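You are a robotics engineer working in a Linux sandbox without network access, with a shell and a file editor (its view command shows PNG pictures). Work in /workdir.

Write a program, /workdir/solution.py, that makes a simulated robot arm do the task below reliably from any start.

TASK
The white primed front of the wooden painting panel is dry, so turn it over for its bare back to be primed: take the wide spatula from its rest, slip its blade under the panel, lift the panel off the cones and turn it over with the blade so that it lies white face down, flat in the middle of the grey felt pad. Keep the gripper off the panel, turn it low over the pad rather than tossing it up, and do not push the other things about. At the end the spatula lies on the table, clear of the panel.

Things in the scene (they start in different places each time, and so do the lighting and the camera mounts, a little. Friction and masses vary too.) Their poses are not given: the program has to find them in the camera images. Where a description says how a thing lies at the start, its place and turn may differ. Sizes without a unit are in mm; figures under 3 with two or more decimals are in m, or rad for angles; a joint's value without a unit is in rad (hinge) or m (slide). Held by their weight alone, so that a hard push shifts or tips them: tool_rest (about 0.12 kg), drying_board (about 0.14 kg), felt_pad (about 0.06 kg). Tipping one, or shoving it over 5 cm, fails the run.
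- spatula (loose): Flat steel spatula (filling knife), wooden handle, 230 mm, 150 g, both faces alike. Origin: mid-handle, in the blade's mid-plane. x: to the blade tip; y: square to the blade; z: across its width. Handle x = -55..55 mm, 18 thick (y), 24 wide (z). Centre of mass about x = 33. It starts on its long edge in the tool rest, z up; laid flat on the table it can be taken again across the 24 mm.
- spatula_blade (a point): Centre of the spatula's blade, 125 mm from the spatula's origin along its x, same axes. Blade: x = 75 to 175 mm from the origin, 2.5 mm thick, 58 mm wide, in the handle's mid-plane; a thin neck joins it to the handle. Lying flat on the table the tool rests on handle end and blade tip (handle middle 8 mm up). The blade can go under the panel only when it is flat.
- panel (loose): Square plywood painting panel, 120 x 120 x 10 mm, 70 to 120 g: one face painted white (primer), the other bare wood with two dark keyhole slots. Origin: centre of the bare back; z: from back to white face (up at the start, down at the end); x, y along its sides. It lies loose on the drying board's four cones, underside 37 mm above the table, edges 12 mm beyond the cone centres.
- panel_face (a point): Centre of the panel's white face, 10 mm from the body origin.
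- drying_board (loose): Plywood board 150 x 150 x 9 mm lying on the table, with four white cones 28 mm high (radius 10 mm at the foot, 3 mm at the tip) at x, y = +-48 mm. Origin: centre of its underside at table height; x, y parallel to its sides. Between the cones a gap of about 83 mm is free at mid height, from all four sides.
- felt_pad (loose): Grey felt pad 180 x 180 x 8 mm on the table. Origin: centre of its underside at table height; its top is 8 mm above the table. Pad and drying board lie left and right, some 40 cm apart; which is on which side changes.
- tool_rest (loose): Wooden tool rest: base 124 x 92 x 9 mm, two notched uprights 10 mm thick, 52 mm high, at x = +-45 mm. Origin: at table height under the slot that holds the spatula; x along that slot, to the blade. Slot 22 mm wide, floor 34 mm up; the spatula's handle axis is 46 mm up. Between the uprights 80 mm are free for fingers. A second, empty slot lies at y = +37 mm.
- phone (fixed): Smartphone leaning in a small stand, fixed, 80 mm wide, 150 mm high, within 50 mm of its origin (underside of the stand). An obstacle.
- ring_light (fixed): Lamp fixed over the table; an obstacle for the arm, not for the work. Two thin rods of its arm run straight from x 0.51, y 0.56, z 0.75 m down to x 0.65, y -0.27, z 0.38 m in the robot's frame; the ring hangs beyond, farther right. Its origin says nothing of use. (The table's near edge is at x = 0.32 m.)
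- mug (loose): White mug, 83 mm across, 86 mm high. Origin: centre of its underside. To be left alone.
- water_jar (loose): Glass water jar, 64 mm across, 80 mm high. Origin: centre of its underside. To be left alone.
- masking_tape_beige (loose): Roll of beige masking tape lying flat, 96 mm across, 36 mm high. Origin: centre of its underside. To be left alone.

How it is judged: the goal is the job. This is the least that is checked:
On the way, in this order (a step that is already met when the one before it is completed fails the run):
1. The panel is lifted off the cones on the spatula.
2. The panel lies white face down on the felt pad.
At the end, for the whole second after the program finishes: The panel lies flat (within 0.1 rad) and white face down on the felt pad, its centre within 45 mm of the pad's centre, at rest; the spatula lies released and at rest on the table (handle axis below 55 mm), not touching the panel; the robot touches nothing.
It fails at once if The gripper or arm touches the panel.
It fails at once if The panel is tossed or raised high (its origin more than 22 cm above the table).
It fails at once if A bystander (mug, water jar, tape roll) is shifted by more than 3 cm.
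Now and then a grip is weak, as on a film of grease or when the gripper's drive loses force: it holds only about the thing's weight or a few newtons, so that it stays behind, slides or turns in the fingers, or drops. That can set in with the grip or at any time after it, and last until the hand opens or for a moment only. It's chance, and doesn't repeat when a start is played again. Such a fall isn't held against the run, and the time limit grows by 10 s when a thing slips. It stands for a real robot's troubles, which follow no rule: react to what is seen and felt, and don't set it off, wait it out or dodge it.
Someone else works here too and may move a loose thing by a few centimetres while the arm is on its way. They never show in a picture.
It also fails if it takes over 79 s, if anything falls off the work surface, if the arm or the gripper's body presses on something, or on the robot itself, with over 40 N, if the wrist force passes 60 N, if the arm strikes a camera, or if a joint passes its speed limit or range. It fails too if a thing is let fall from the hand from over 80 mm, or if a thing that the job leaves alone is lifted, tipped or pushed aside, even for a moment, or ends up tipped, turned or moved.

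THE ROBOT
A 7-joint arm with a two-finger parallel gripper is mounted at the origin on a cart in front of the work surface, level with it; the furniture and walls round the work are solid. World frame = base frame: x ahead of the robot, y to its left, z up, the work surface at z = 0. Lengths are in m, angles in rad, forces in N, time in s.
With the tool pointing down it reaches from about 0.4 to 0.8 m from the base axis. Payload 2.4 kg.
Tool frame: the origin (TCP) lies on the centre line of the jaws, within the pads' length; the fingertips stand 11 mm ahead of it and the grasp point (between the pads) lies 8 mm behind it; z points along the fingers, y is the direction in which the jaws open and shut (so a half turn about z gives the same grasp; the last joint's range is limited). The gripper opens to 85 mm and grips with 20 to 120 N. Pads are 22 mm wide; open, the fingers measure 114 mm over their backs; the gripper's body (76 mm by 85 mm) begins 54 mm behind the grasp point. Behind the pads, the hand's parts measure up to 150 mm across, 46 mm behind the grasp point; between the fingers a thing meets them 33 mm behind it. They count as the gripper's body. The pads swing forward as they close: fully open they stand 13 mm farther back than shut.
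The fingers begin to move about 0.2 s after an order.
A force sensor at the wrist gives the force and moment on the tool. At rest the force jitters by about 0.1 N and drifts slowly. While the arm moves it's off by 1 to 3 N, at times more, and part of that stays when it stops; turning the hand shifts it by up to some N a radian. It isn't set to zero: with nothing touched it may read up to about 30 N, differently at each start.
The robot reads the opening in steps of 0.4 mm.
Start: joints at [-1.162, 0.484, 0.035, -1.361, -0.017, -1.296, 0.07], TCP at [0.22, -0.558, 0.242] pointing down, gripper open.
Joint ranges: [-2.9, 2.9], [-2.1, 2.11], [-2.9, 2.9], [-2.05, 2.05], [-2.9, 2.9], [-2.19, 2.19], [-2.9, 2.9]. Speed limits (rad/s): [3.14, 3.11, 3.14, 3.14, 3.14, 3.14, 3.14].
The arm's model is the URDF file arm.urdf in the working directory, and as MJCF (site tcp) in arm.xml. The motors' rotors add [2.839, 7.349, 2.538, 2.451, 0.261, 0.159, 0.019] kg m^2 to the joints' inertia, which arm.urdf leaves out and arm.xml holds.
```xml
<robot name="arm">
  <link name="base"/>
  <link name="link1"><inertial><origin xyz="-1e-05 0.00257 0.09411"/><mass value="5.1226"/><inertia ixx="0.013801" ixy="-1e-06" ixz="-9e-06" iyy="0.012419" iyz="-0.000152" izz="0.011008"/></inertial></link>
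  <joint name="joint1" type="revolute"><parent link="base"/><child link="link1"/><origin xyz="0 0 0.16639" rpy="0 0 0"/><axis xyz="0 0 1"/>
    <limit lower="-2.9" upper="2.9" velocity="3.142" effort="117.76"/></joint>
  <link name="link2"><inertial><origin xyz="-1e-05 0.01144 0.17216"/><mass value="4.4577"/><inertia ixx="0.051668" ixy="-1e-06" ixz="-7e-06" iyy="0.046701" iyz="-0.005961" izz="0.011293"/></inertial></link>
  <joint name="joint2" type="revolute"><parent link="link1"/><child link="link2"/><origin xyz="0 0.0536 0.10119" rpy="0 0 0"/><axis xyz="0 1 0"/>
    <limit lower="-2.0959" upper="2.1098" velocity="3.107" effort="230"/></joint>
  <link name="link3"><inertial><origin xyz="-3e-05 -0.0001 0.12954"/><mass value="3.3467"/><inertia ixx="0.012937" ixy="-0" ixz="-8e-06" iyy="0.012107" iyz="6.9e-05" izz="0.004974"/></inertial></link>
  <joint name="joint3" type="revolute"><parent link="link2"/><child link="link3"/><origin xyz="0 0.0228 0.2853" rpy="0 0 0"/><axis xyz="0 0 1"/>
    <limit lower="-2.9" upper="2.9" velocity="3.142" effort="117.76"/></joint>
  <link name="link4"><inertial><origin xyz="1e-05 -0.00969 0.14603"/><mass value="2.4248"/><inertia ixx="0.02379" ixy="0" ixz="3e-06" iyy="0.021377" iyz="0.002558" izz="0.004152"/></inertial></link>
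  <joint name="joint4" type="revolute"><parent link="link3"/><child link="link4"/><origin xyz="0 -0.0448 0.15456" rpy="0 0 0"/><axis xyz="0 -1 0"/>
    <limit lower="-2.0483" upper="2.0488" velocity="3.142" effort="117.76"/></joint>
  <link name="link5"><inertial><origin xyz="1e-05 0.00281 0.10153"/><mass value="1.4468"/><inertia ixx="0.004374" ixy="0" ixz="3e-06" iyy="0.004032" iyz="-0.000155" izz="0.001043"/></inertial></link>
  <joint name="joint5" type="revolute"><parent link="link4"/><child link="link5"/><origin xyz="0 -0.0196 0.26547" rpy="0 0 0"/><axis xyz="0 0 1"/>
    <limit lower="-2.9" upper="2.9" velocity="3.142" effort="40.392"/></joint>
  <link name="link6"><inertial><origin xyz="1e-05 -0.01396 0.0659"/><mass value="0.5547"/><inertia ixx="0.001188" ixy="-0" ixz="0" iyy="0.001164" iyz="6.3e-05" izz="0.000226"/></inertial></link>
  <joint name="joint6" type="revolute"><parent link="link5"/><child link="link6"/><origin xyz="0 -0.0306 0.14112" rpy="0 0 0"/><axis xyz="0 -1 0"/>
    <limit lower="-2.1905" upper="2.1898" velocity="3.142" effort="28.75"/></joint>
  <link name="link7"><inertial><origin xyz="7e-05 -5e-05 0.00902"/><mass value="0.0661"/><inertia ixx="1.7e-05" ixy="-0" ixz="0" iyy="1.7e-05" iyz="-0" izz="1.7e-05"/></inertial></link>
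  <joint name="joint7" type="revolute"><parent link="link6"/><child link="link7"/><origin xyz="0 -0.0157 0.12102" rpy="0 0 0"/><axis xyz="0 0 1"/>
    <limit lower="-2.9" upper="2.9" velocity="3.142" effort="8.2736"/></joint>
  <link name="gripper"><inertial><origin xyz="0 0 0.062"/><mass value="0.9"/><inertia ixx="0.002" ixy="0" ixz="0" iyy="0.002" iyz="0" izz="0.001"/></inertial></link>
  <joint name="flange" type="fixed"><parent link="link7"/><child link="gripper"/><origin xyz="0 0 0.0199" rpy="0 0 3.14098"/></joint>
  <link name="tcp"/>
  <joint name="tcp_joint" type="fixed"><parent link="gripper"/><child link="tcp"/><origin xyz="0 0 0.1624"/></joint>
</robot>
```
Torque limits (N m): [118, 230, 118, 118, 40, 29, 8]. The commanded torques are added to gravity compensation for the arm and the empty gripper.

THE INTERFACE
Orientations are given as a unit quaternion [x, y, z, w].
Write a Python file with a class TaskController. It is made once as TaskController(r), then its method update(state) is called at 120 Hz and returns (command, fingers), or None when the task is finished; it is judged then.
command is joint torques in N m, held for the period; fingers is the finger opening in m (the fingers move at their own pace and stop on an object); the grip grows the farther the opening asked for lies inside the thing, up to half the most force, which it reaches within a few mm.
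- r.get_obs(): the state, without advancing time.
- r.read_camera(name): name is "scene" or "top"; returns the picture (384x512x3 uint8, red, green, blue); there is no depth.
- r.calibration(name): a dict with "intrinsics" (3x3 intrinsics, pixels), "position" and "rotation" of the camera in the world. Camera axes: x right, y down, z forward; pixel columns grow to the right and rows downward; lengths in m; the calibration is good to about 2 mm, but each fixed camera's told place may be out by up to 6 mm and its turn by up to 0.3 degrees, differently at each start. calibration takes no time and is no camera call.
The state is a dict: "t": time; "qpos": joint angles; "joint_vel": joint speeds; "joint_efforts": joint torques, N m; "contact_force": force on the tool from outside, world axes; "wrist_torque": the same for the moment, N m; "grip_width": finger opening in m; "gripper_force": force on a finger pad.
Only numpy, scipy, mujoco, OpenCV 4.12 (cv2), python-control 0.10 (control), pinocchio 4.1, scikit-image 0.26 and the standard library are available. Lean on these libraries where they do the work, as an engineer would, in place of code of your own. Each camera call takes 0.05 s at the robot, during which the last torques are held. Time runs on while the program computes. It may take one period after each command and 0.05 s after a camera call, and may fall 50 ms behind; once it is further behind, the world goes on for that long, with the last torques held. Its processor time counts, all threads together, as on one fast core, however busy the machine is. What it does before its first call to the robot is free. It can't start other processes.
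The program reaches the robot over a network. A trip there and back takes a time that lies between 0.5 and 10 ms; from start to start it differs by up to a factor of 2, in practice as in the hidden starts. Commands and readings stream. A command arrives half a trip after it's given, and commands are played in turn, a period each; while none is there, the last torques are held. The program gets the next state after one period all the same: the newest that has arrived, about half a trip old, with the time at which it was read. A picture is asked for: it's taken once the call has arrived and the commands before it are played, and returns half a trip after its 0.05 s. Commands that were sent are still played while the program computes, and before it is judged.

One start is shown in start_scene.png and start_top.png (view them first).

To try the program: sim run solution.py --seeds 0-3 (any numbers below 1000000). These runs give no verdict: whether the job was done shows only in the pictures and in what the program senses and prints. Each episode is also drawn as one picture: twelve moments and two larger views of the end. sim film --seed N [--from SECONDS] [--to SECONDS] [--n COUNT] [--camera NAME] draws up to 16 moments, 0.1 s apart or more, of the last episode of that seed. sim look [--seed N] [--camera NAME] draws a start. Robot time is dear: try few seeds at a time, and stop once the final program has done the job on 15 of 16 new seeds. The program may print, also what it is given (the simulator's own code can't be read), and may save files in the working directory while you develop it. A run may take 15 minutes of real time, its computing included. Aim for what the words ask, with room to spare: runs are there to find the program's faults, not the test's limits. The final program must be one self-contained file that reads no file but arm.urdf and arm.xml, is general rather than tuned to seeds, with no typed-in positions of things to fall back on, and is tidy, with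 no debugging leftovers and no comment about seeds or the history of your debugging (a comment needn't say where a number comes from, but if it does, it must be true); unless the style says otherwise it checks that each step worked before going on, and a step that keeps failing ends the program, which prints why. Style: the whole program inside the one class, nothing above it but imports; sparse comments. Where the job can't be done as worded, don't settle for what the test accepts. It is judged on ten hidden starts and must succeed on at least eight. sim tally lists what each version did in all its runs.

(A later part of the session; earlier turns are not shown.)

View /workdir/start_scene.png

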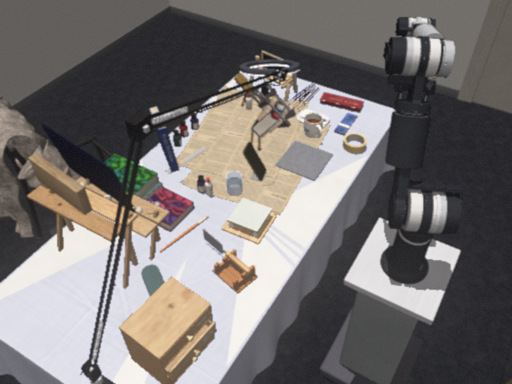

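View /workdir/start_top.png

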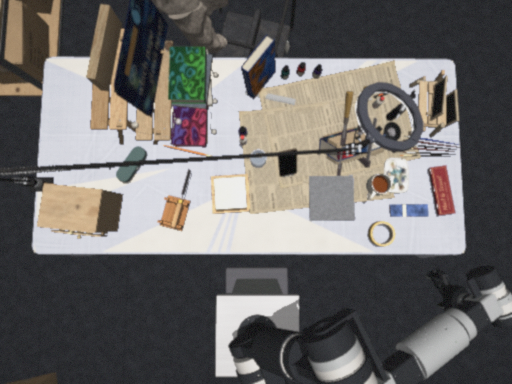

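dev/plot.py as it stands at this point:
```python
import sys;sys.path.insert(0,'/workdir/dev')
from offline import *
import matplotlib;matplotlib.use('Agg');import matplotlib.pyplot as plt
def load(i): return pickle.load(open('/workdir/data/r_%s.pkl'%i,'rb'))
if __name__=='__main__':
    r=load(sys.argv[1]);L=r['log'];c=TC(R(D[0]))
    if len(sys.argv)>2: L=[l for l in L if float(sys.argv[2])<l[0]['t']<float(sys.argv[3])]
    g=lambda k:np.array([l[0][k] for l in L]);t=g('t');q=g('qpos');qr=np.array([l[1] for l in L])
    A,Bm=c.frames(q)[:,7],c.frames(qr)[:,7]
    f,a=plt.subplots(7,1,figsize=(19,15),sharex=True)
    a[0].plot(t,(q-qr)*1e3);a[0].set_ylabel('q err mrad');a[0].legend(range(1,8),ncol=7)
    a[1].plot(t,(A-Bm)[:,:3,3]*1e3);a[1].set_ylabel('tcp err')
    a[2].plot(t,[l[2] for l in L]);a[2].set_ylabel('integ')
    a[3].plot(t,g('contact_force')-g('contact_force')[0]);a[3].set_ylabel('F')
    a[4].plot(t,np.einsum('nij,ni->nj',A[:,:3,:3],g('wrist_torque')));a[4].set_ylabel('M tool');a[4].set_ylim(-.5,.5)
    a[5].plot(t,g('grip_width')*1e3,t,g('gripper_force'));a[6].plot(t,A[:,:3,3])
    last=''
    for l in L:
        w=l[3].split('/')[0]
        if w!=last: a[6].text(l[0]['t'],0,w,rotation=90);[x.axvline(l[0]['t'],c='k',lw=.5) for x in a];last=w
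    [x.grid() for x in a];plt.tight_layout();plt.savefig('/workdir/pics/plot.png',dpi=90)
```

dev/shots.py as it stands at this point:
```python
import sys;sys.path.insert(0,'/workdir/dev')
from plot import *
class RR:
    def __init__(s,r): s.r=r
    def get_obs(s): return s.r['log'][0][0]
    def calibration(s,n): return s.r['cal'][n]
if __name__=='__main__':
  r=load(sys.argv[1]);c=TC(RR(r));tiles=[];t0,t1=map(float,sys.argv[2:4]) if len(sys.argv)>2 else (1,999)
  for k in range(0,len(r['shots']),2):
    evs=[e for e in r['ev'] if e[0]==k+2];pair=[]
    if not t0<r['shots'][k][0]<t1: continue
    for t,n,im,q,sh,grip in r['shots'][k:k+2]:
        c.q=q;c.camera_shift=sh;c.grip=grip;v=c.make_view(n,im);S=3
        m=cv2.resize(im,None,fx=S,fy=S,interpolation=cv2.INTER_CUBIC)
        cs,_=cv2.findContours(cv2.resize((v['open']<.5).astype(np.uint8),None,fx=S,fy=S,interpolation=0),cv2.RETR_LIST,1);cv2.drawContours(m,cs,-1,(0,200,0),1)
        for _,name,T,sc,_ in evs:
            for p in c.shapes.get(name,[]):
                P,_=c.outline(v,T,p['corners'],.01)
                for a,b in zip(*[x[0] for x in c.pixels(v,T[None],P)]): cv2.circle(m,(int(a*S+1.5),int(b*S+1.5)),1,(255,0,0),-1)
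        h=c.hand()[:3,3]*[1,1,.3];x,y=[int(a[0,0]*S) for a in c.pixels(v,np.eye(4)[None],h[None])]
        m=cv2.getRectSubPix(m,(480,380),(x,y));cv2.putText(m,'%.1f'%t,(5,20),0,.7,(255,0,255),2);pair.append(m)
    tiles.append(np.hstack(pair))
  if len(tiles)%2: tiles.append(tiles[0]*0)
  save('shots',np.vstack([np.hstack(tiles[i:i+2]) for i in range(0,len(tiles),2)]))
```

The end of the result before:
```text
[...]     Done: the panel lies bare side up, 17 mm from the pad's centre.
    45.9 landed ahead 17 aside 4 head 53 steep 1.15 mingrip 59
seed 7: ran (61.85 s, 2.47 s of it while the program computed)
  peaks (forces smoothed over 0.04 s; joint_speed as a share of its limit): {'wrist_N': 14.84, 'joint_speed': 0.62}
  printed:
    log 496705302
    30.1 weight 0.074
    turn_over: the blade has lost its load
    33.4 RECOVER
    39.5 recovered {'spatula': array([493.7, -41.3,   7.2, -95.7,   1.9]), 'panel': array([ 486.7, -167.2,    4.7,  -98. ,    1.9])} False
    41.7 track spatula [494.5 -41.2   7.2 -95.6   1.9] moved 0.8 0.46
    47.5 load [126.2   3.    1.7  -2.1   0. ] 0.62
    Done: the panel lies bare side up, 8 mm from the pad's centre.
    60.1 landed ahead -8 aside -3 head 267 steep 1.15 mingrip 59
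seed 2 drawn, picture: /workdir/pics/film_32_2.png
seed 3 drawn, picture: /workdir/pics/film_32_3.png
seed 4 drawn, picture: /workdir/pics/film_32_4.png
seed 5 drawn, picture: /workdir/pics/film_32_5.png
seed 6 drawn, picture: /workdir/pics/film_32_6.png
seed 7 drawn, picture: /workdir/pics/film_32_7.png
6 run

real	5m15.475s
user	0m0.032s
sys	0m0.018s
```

```bash
cd /workdir/dev; python plot.py 496705302 20 48; cp ../pics/plot.png ../pics/plot7.png; python plot.py 376844618 0 26; python shots.py 376945570 20 50; cp ../pics/shots.png ../pics/shots0.png;  python shots.py 494284610 10 50
```

View /workdir/pics/plot7.png

View /workdir/pics/plot.png

View /workdir/pics/shots0.png

View /workdir/pics/shots.png

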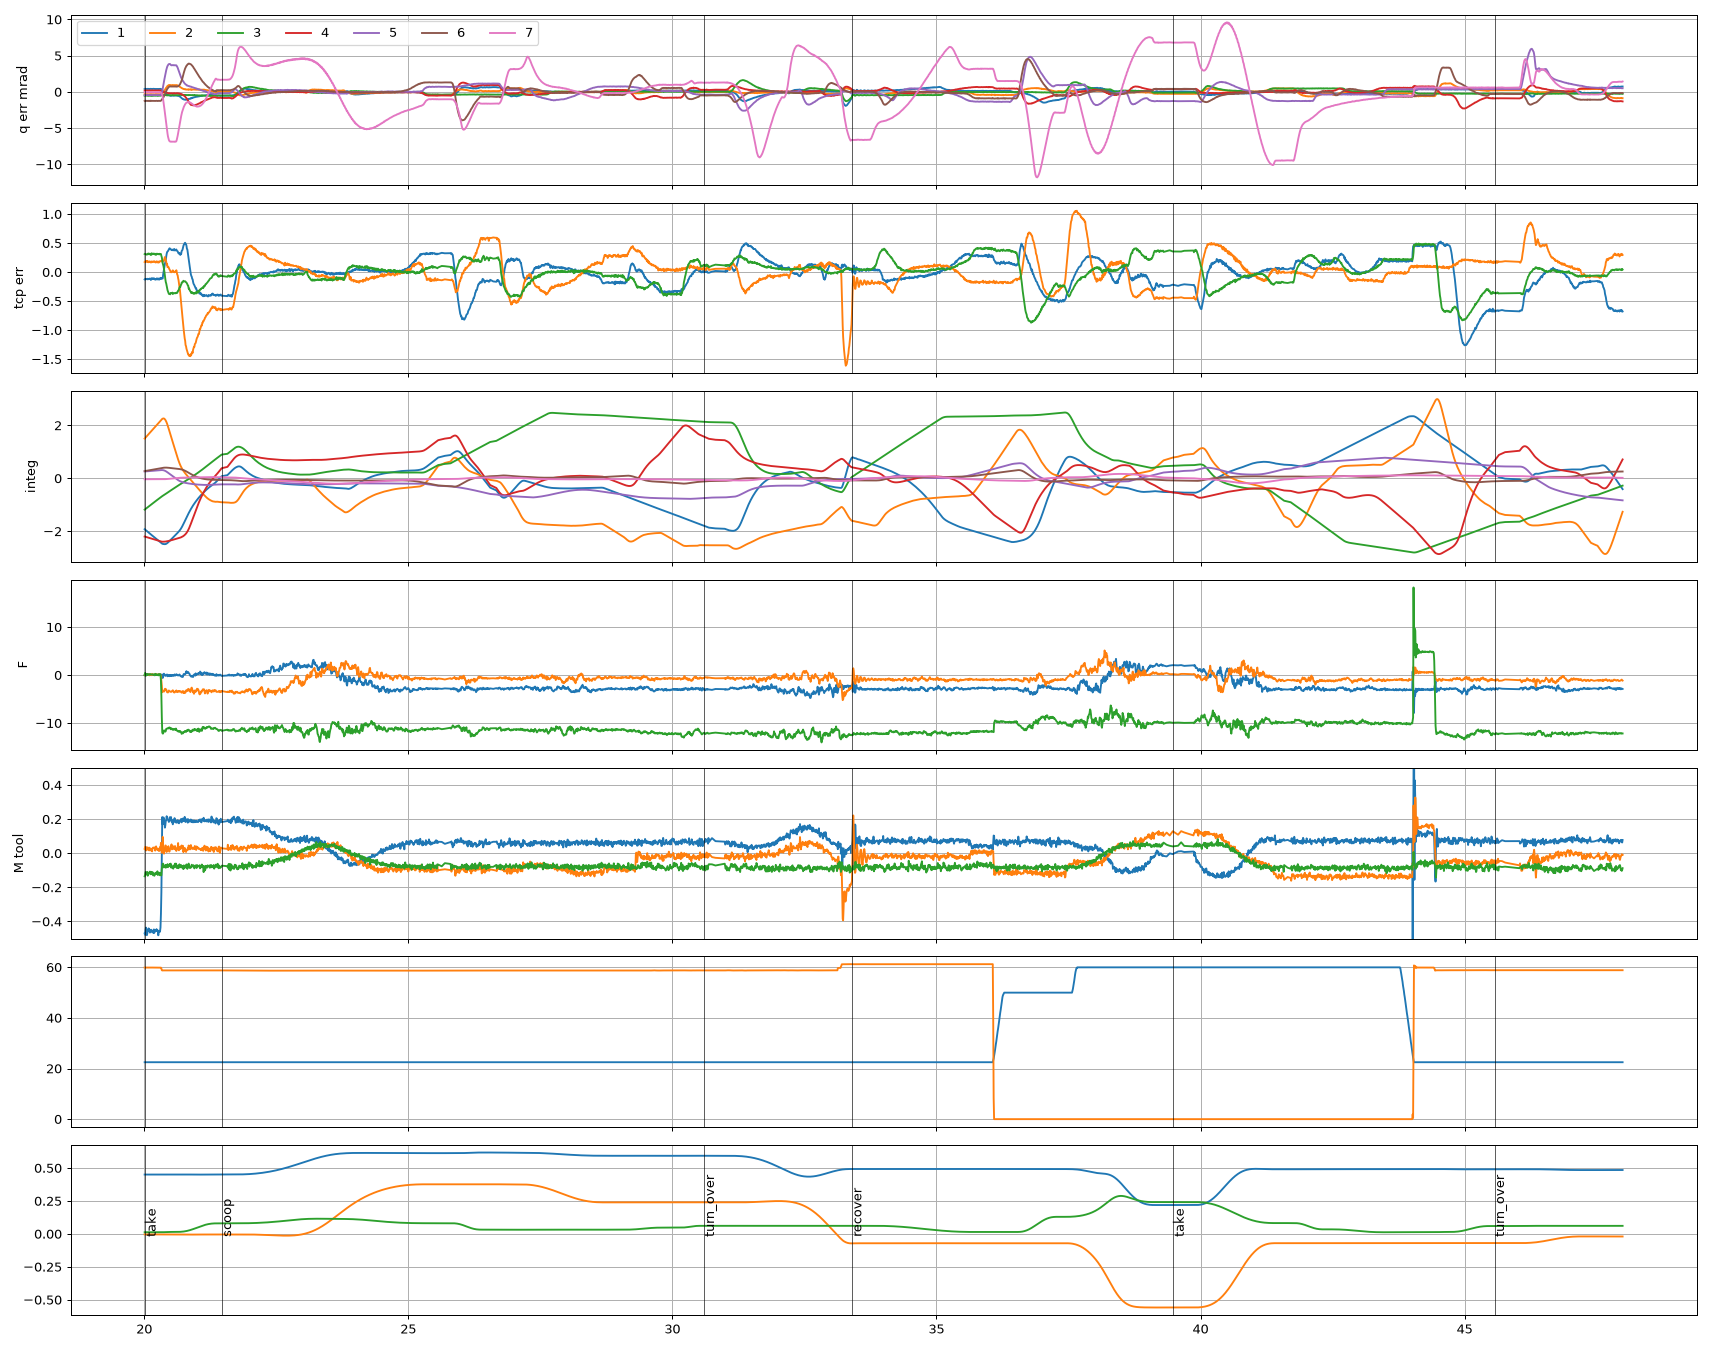

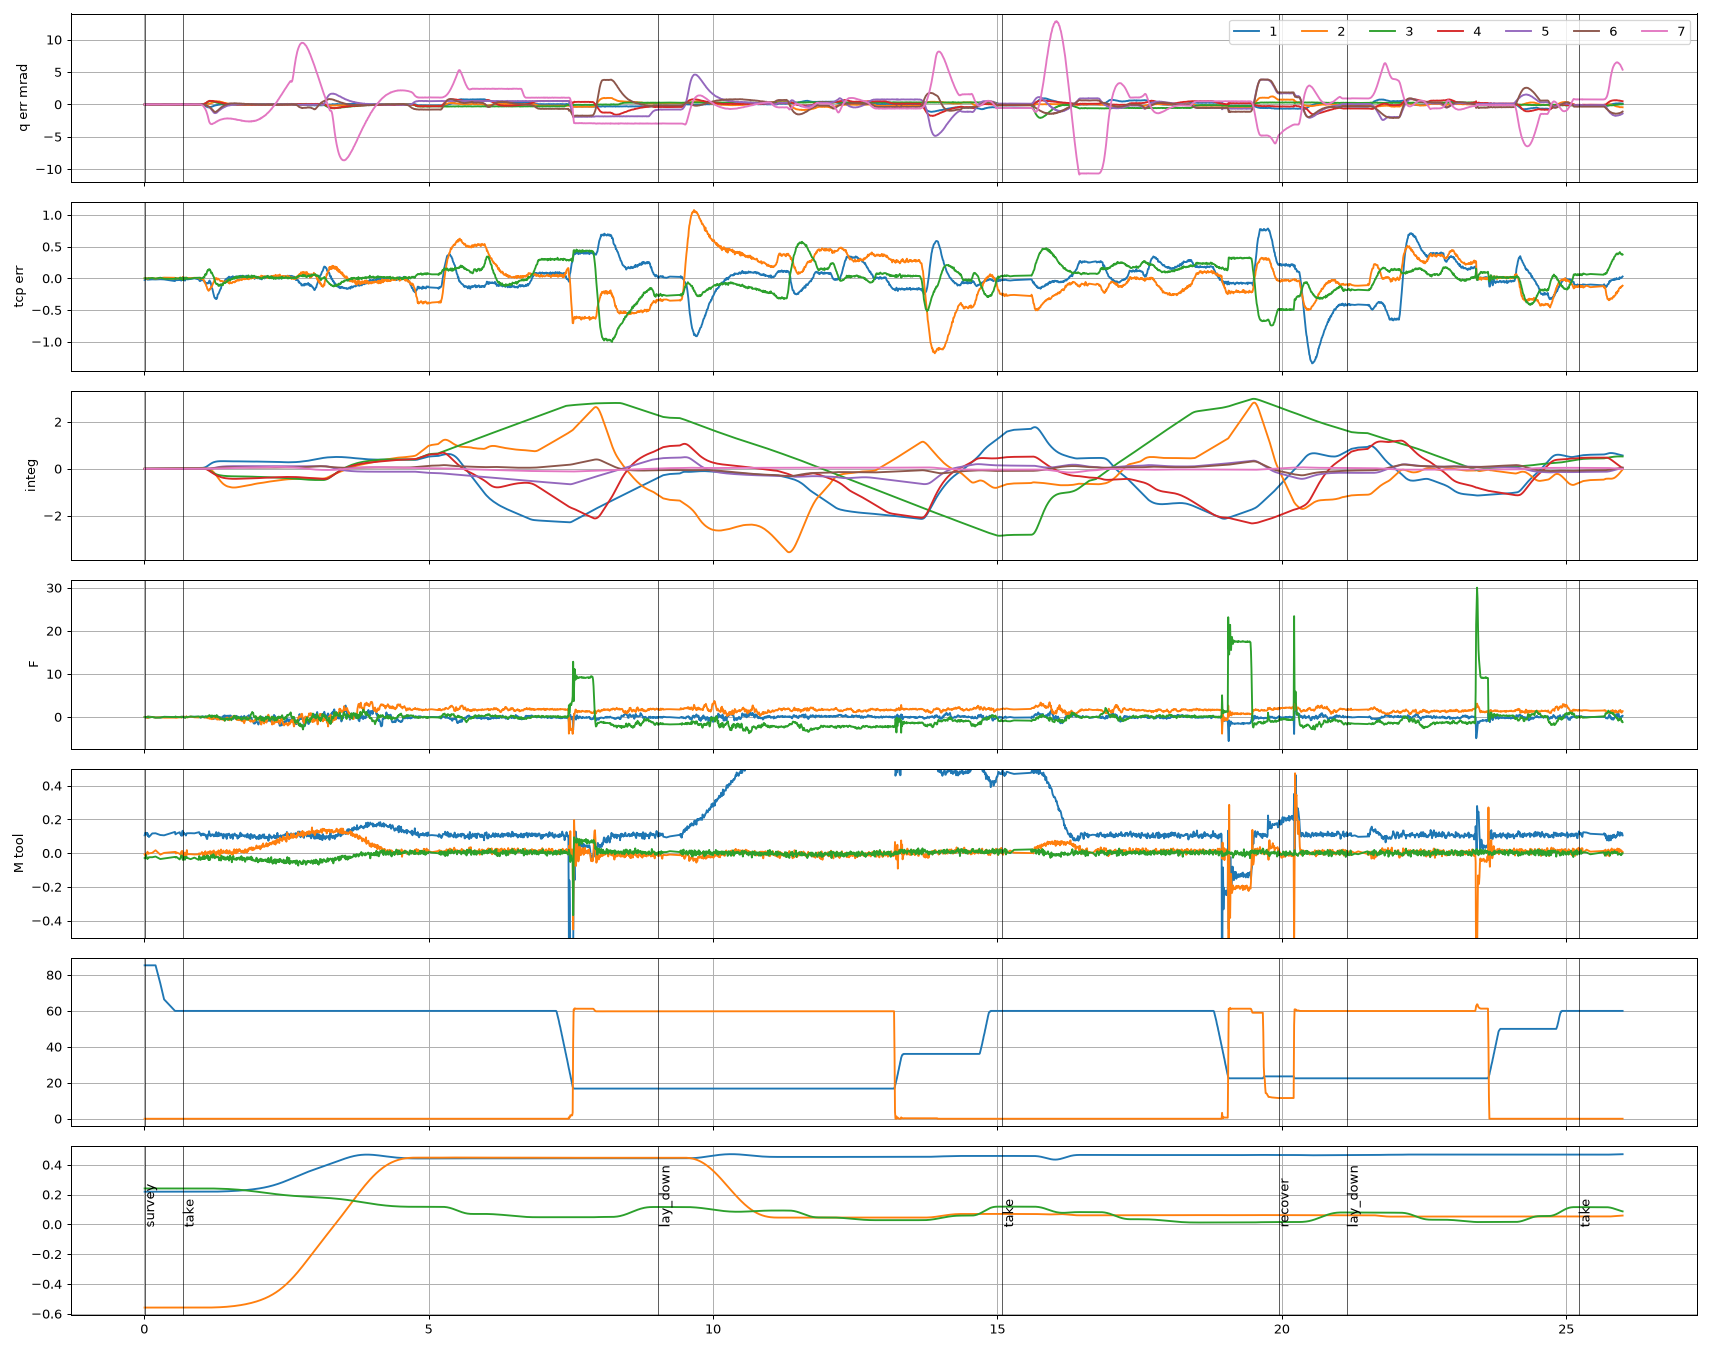

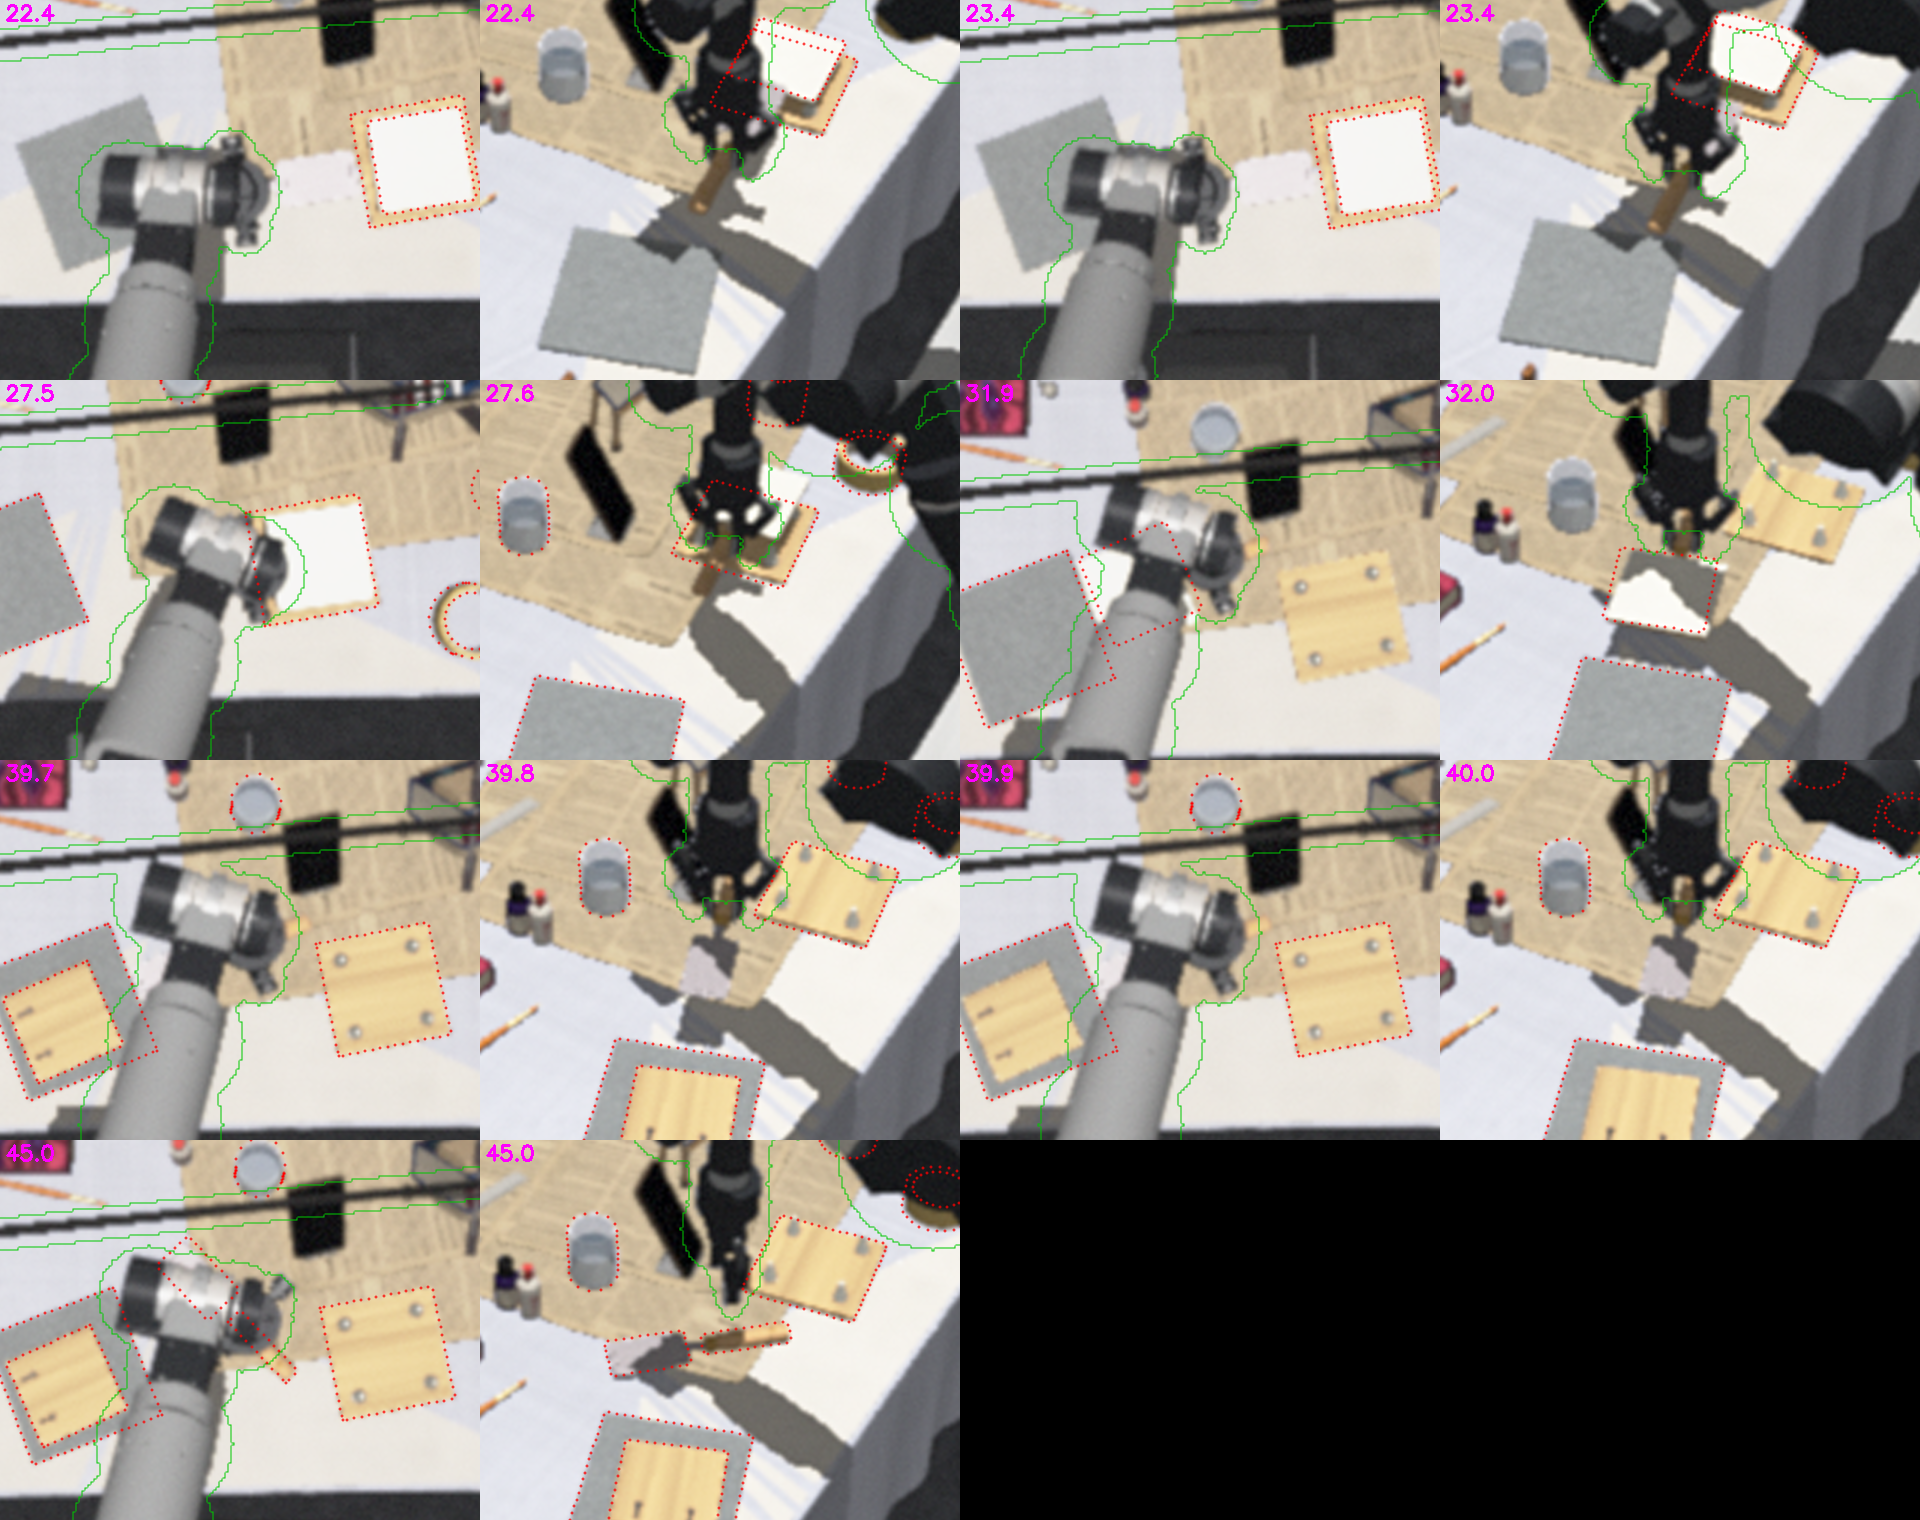

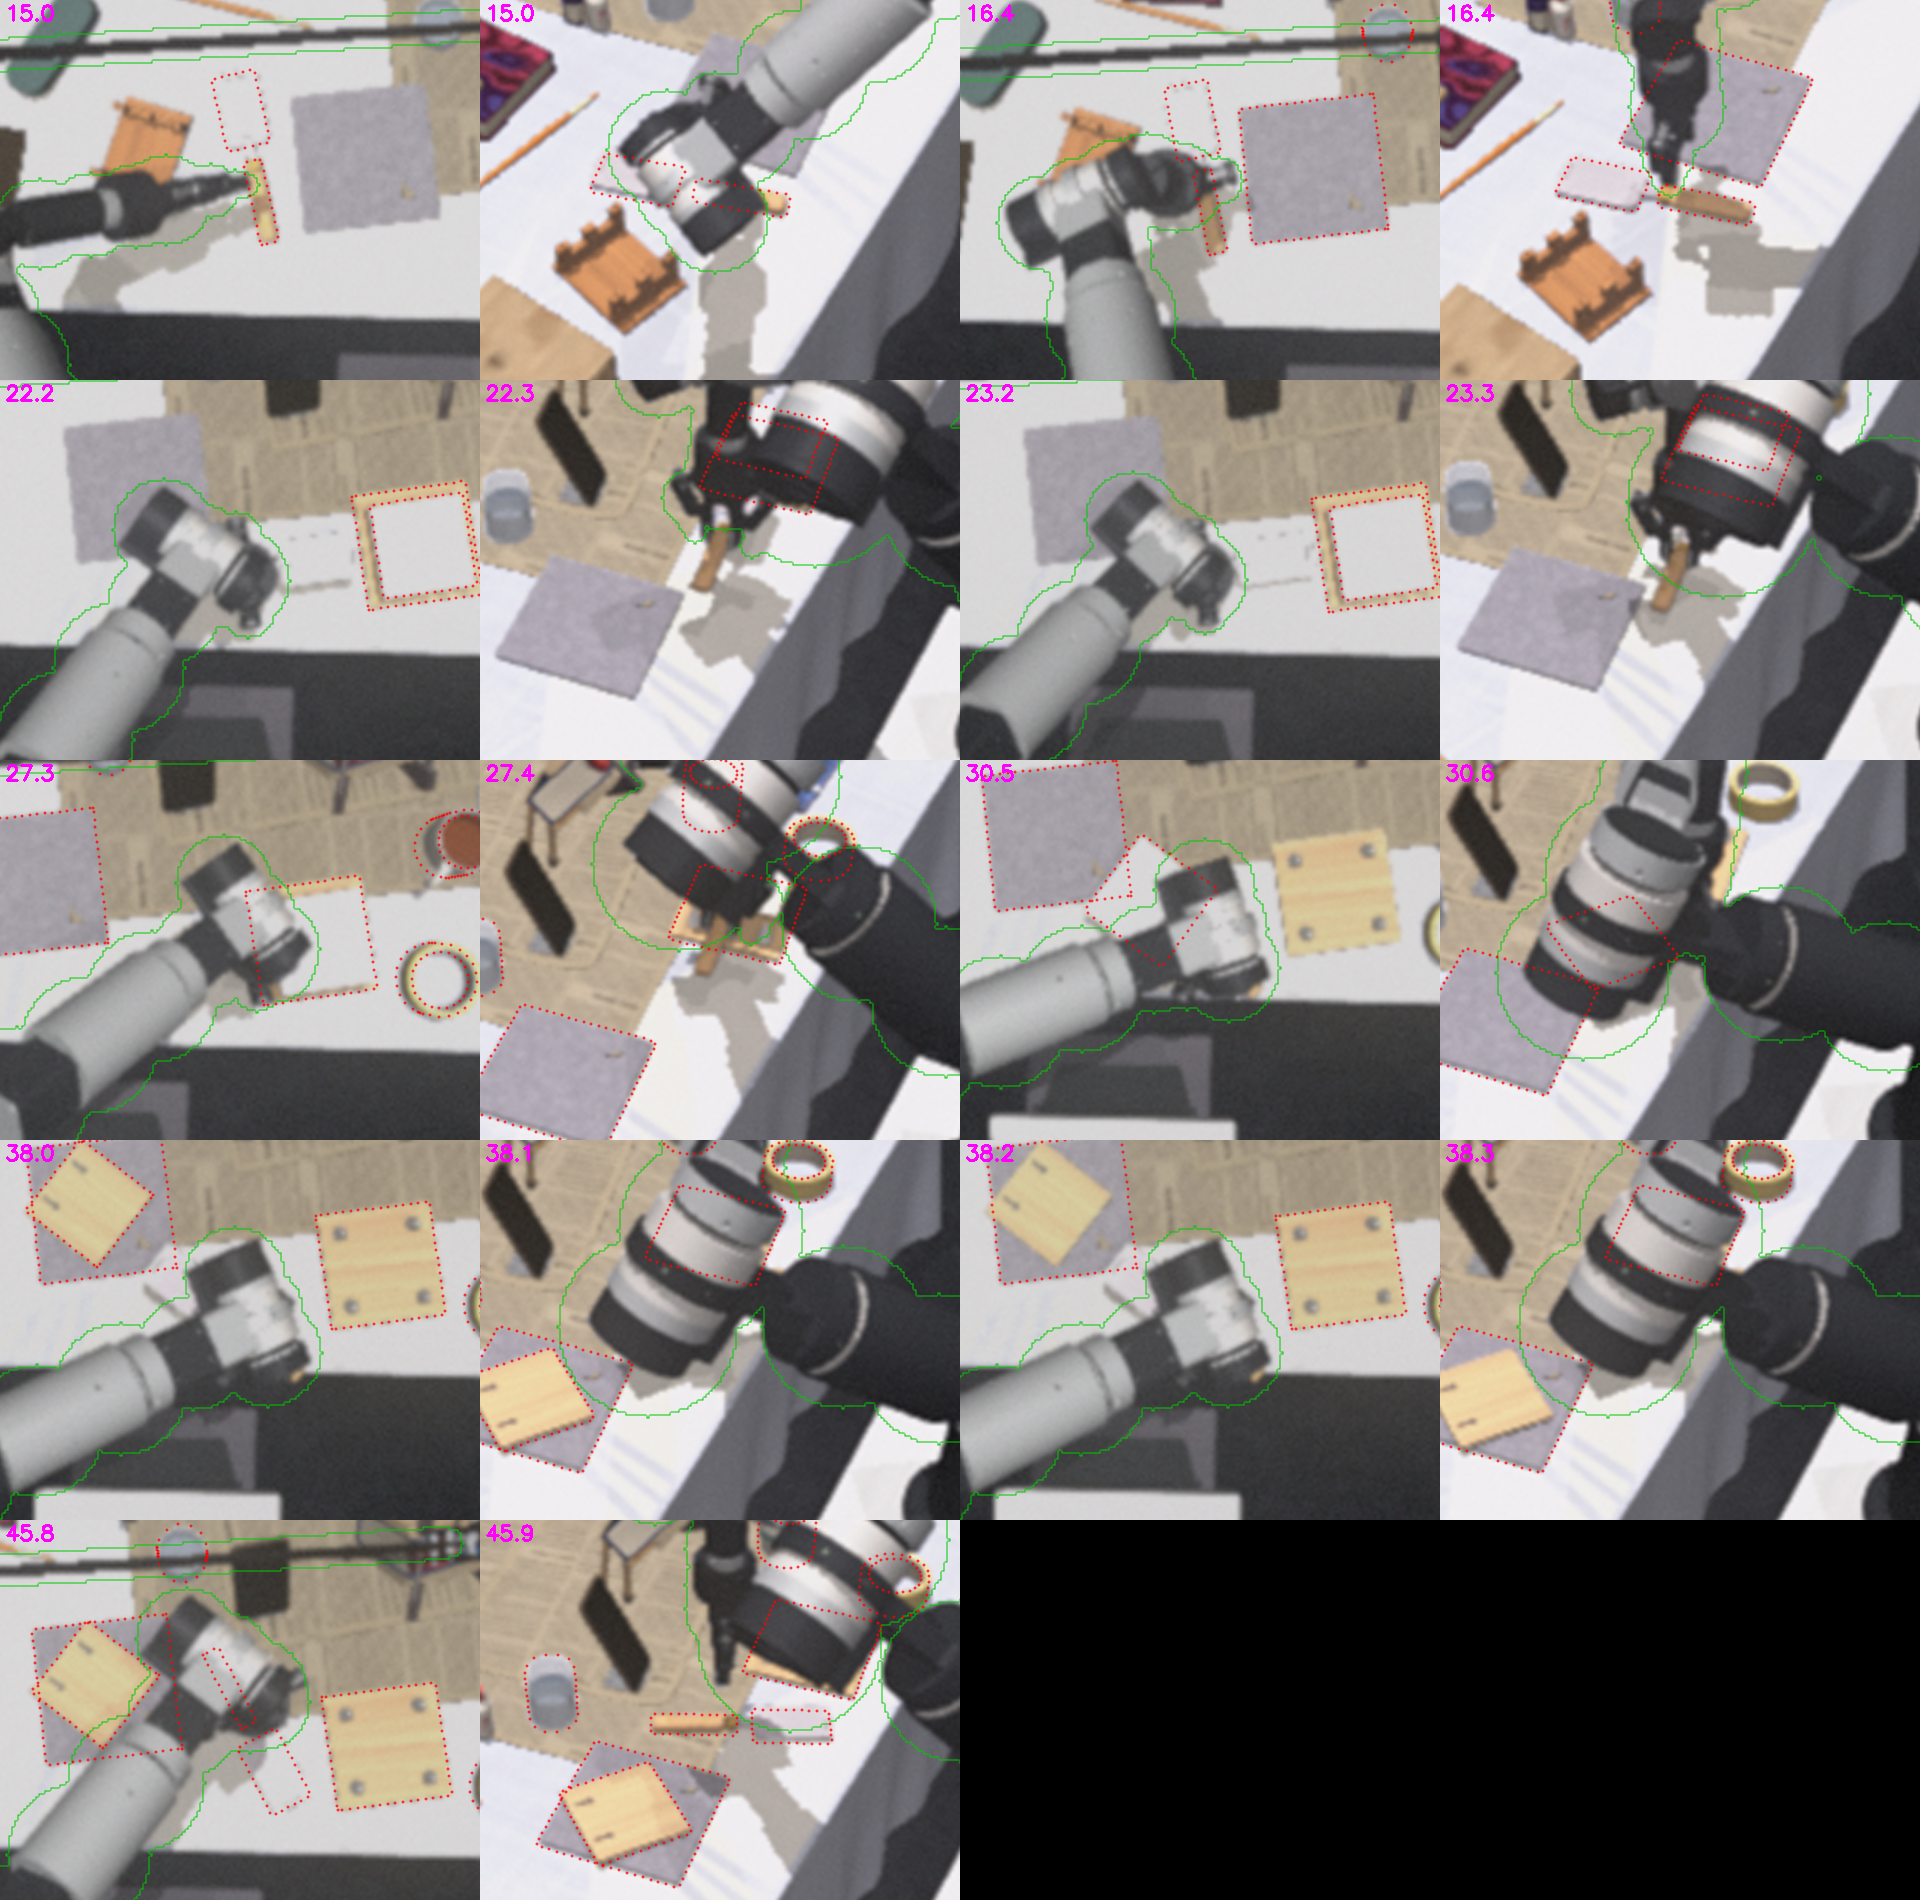

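```bash
cd /workdir/dev; cat > ana.py <<'E'
from shots import *
from scipy.signal import savgol_filter
import glob
for f in sorted(glob.glob('/workdir/data/r_*.pkl'),key=os.path.getmtime):
    r=pickle.load(open(f,'rb'));L=r['log'];c=TC(RR(r))
    idx=[i for i,l in enumerate(L) if l[3].startswith('turn_over/travel')];idx=np.array(idx);idx=idx[:np.argmax(np.r_[np.diff(idx)>1,True])+1]
    g=lambda k:np.array([L[i][0][k] for i in idx]);A=c.frames(g('qpos'))[:,7];M=np.einsum('nij,ni->nj',A[:,:3,:3],g('wrist_torque'))[:,1]
    Ar=c.frames(np.array([L[i][1] for i in idx]))[:,7]
    a=np.einsum('nij,ni->nj',A[:,:3,:3],savgol_filter(A[:,:3,3],13,2,2,1/120,axis=0))[:,0];t=g('t')
    st=lambda M,a,b,n:np.abs([M[i-a:i-b].mean()-M[i-n:i].mean() for i in range(30,len(M)-30)]).max()
    hp=lambda x:x-savgol_filter(x,151,2)
    k=np.polyfit(hp(a)[30:-30],hp(M)[30:-30],1)[0]
    ph=[e for e in r['ev'] if e[1]=='phone'][0][2][:2,3]+r['shots'][-1][4]['top'][:2]-[.655,-.111]
    out=''
    for k2 in range(0,len(r['shots']),2):
        t0=r['shots'][k2][0];w=[l[3] for l in L if l[0]['t']>=t0][0]
        if w.startswith('scoop'):
            c.views=[]
            for _,n,im,q,sh,grip in r['shots'][k2:k2+2]: c.q=q;c.camera_shift=sh;c.grip=grip;c.views.append(c.make_view(n,im))
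            out+=' aside %.0f (bias %.0f)'%(1e3*c.measure_grip(),1e3*ph@c.spatula()[:2,1])
    print(f[-13:-4],'amax %.2f k %.3f'%(abs(a).max(),k),'old %.3f short %.3f comp %.3f'%(st(M,24,12,6),st(M,13,5,5),st(M+.11*a,24,12,6)),'noise %.3f'%(np.diff(M).std()/1.41),out)
E
OMP_NUM_THREADS=1 python ana.py; python plot.py 496705302 32.4 33.8
```

View /workdir/pics/plot.png

```text
743501726 amax 0.20 k -0.089 old 0.050 short 0.033 comp 0.032 noise 0.009  aside -6 (bias 2)
743544718 amax 0.15 k -0.059 old 0.020 short 0.023 comp 0.018 noise 0.009  aside -6 (bias 3)
376945570 amax 0.54 k -0.113 old 0.032 short 0.023 comp 0.013 noise 0.009  aside -0 (bias 7) aside 3 (bias 7)
376842964 amax 0.26 k -0.102 old 0.136 short 0.070 comp 0.122 noise 0.010  aside 6 (bias 1) aside 6 (bias 1)
376971601 amax 0.24 k -0.107 old 0.028 short 0.029 comp 0.025 noise 0.009  aside 3 (bias 4) aside 3 (bias 4)
376844618 amax 0.38 k -0.117 old 0.030 short 0.028 comp 0.014 noise 0.009  aside 3 (bias 4) aside -0 (bias 4)
494284610 amax 0.14 k -0.053 old 0.029 short 0.020 comp 0.026 noise 0.009  aside 3 (bias 4) aside 6 (bias 4)
496705302 amax 2.47 k -0.117 old 0.046 short 0.030 comp 0.015 noise 0.014  aside 0 (bias 2) aside 0 (bias 2)
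```

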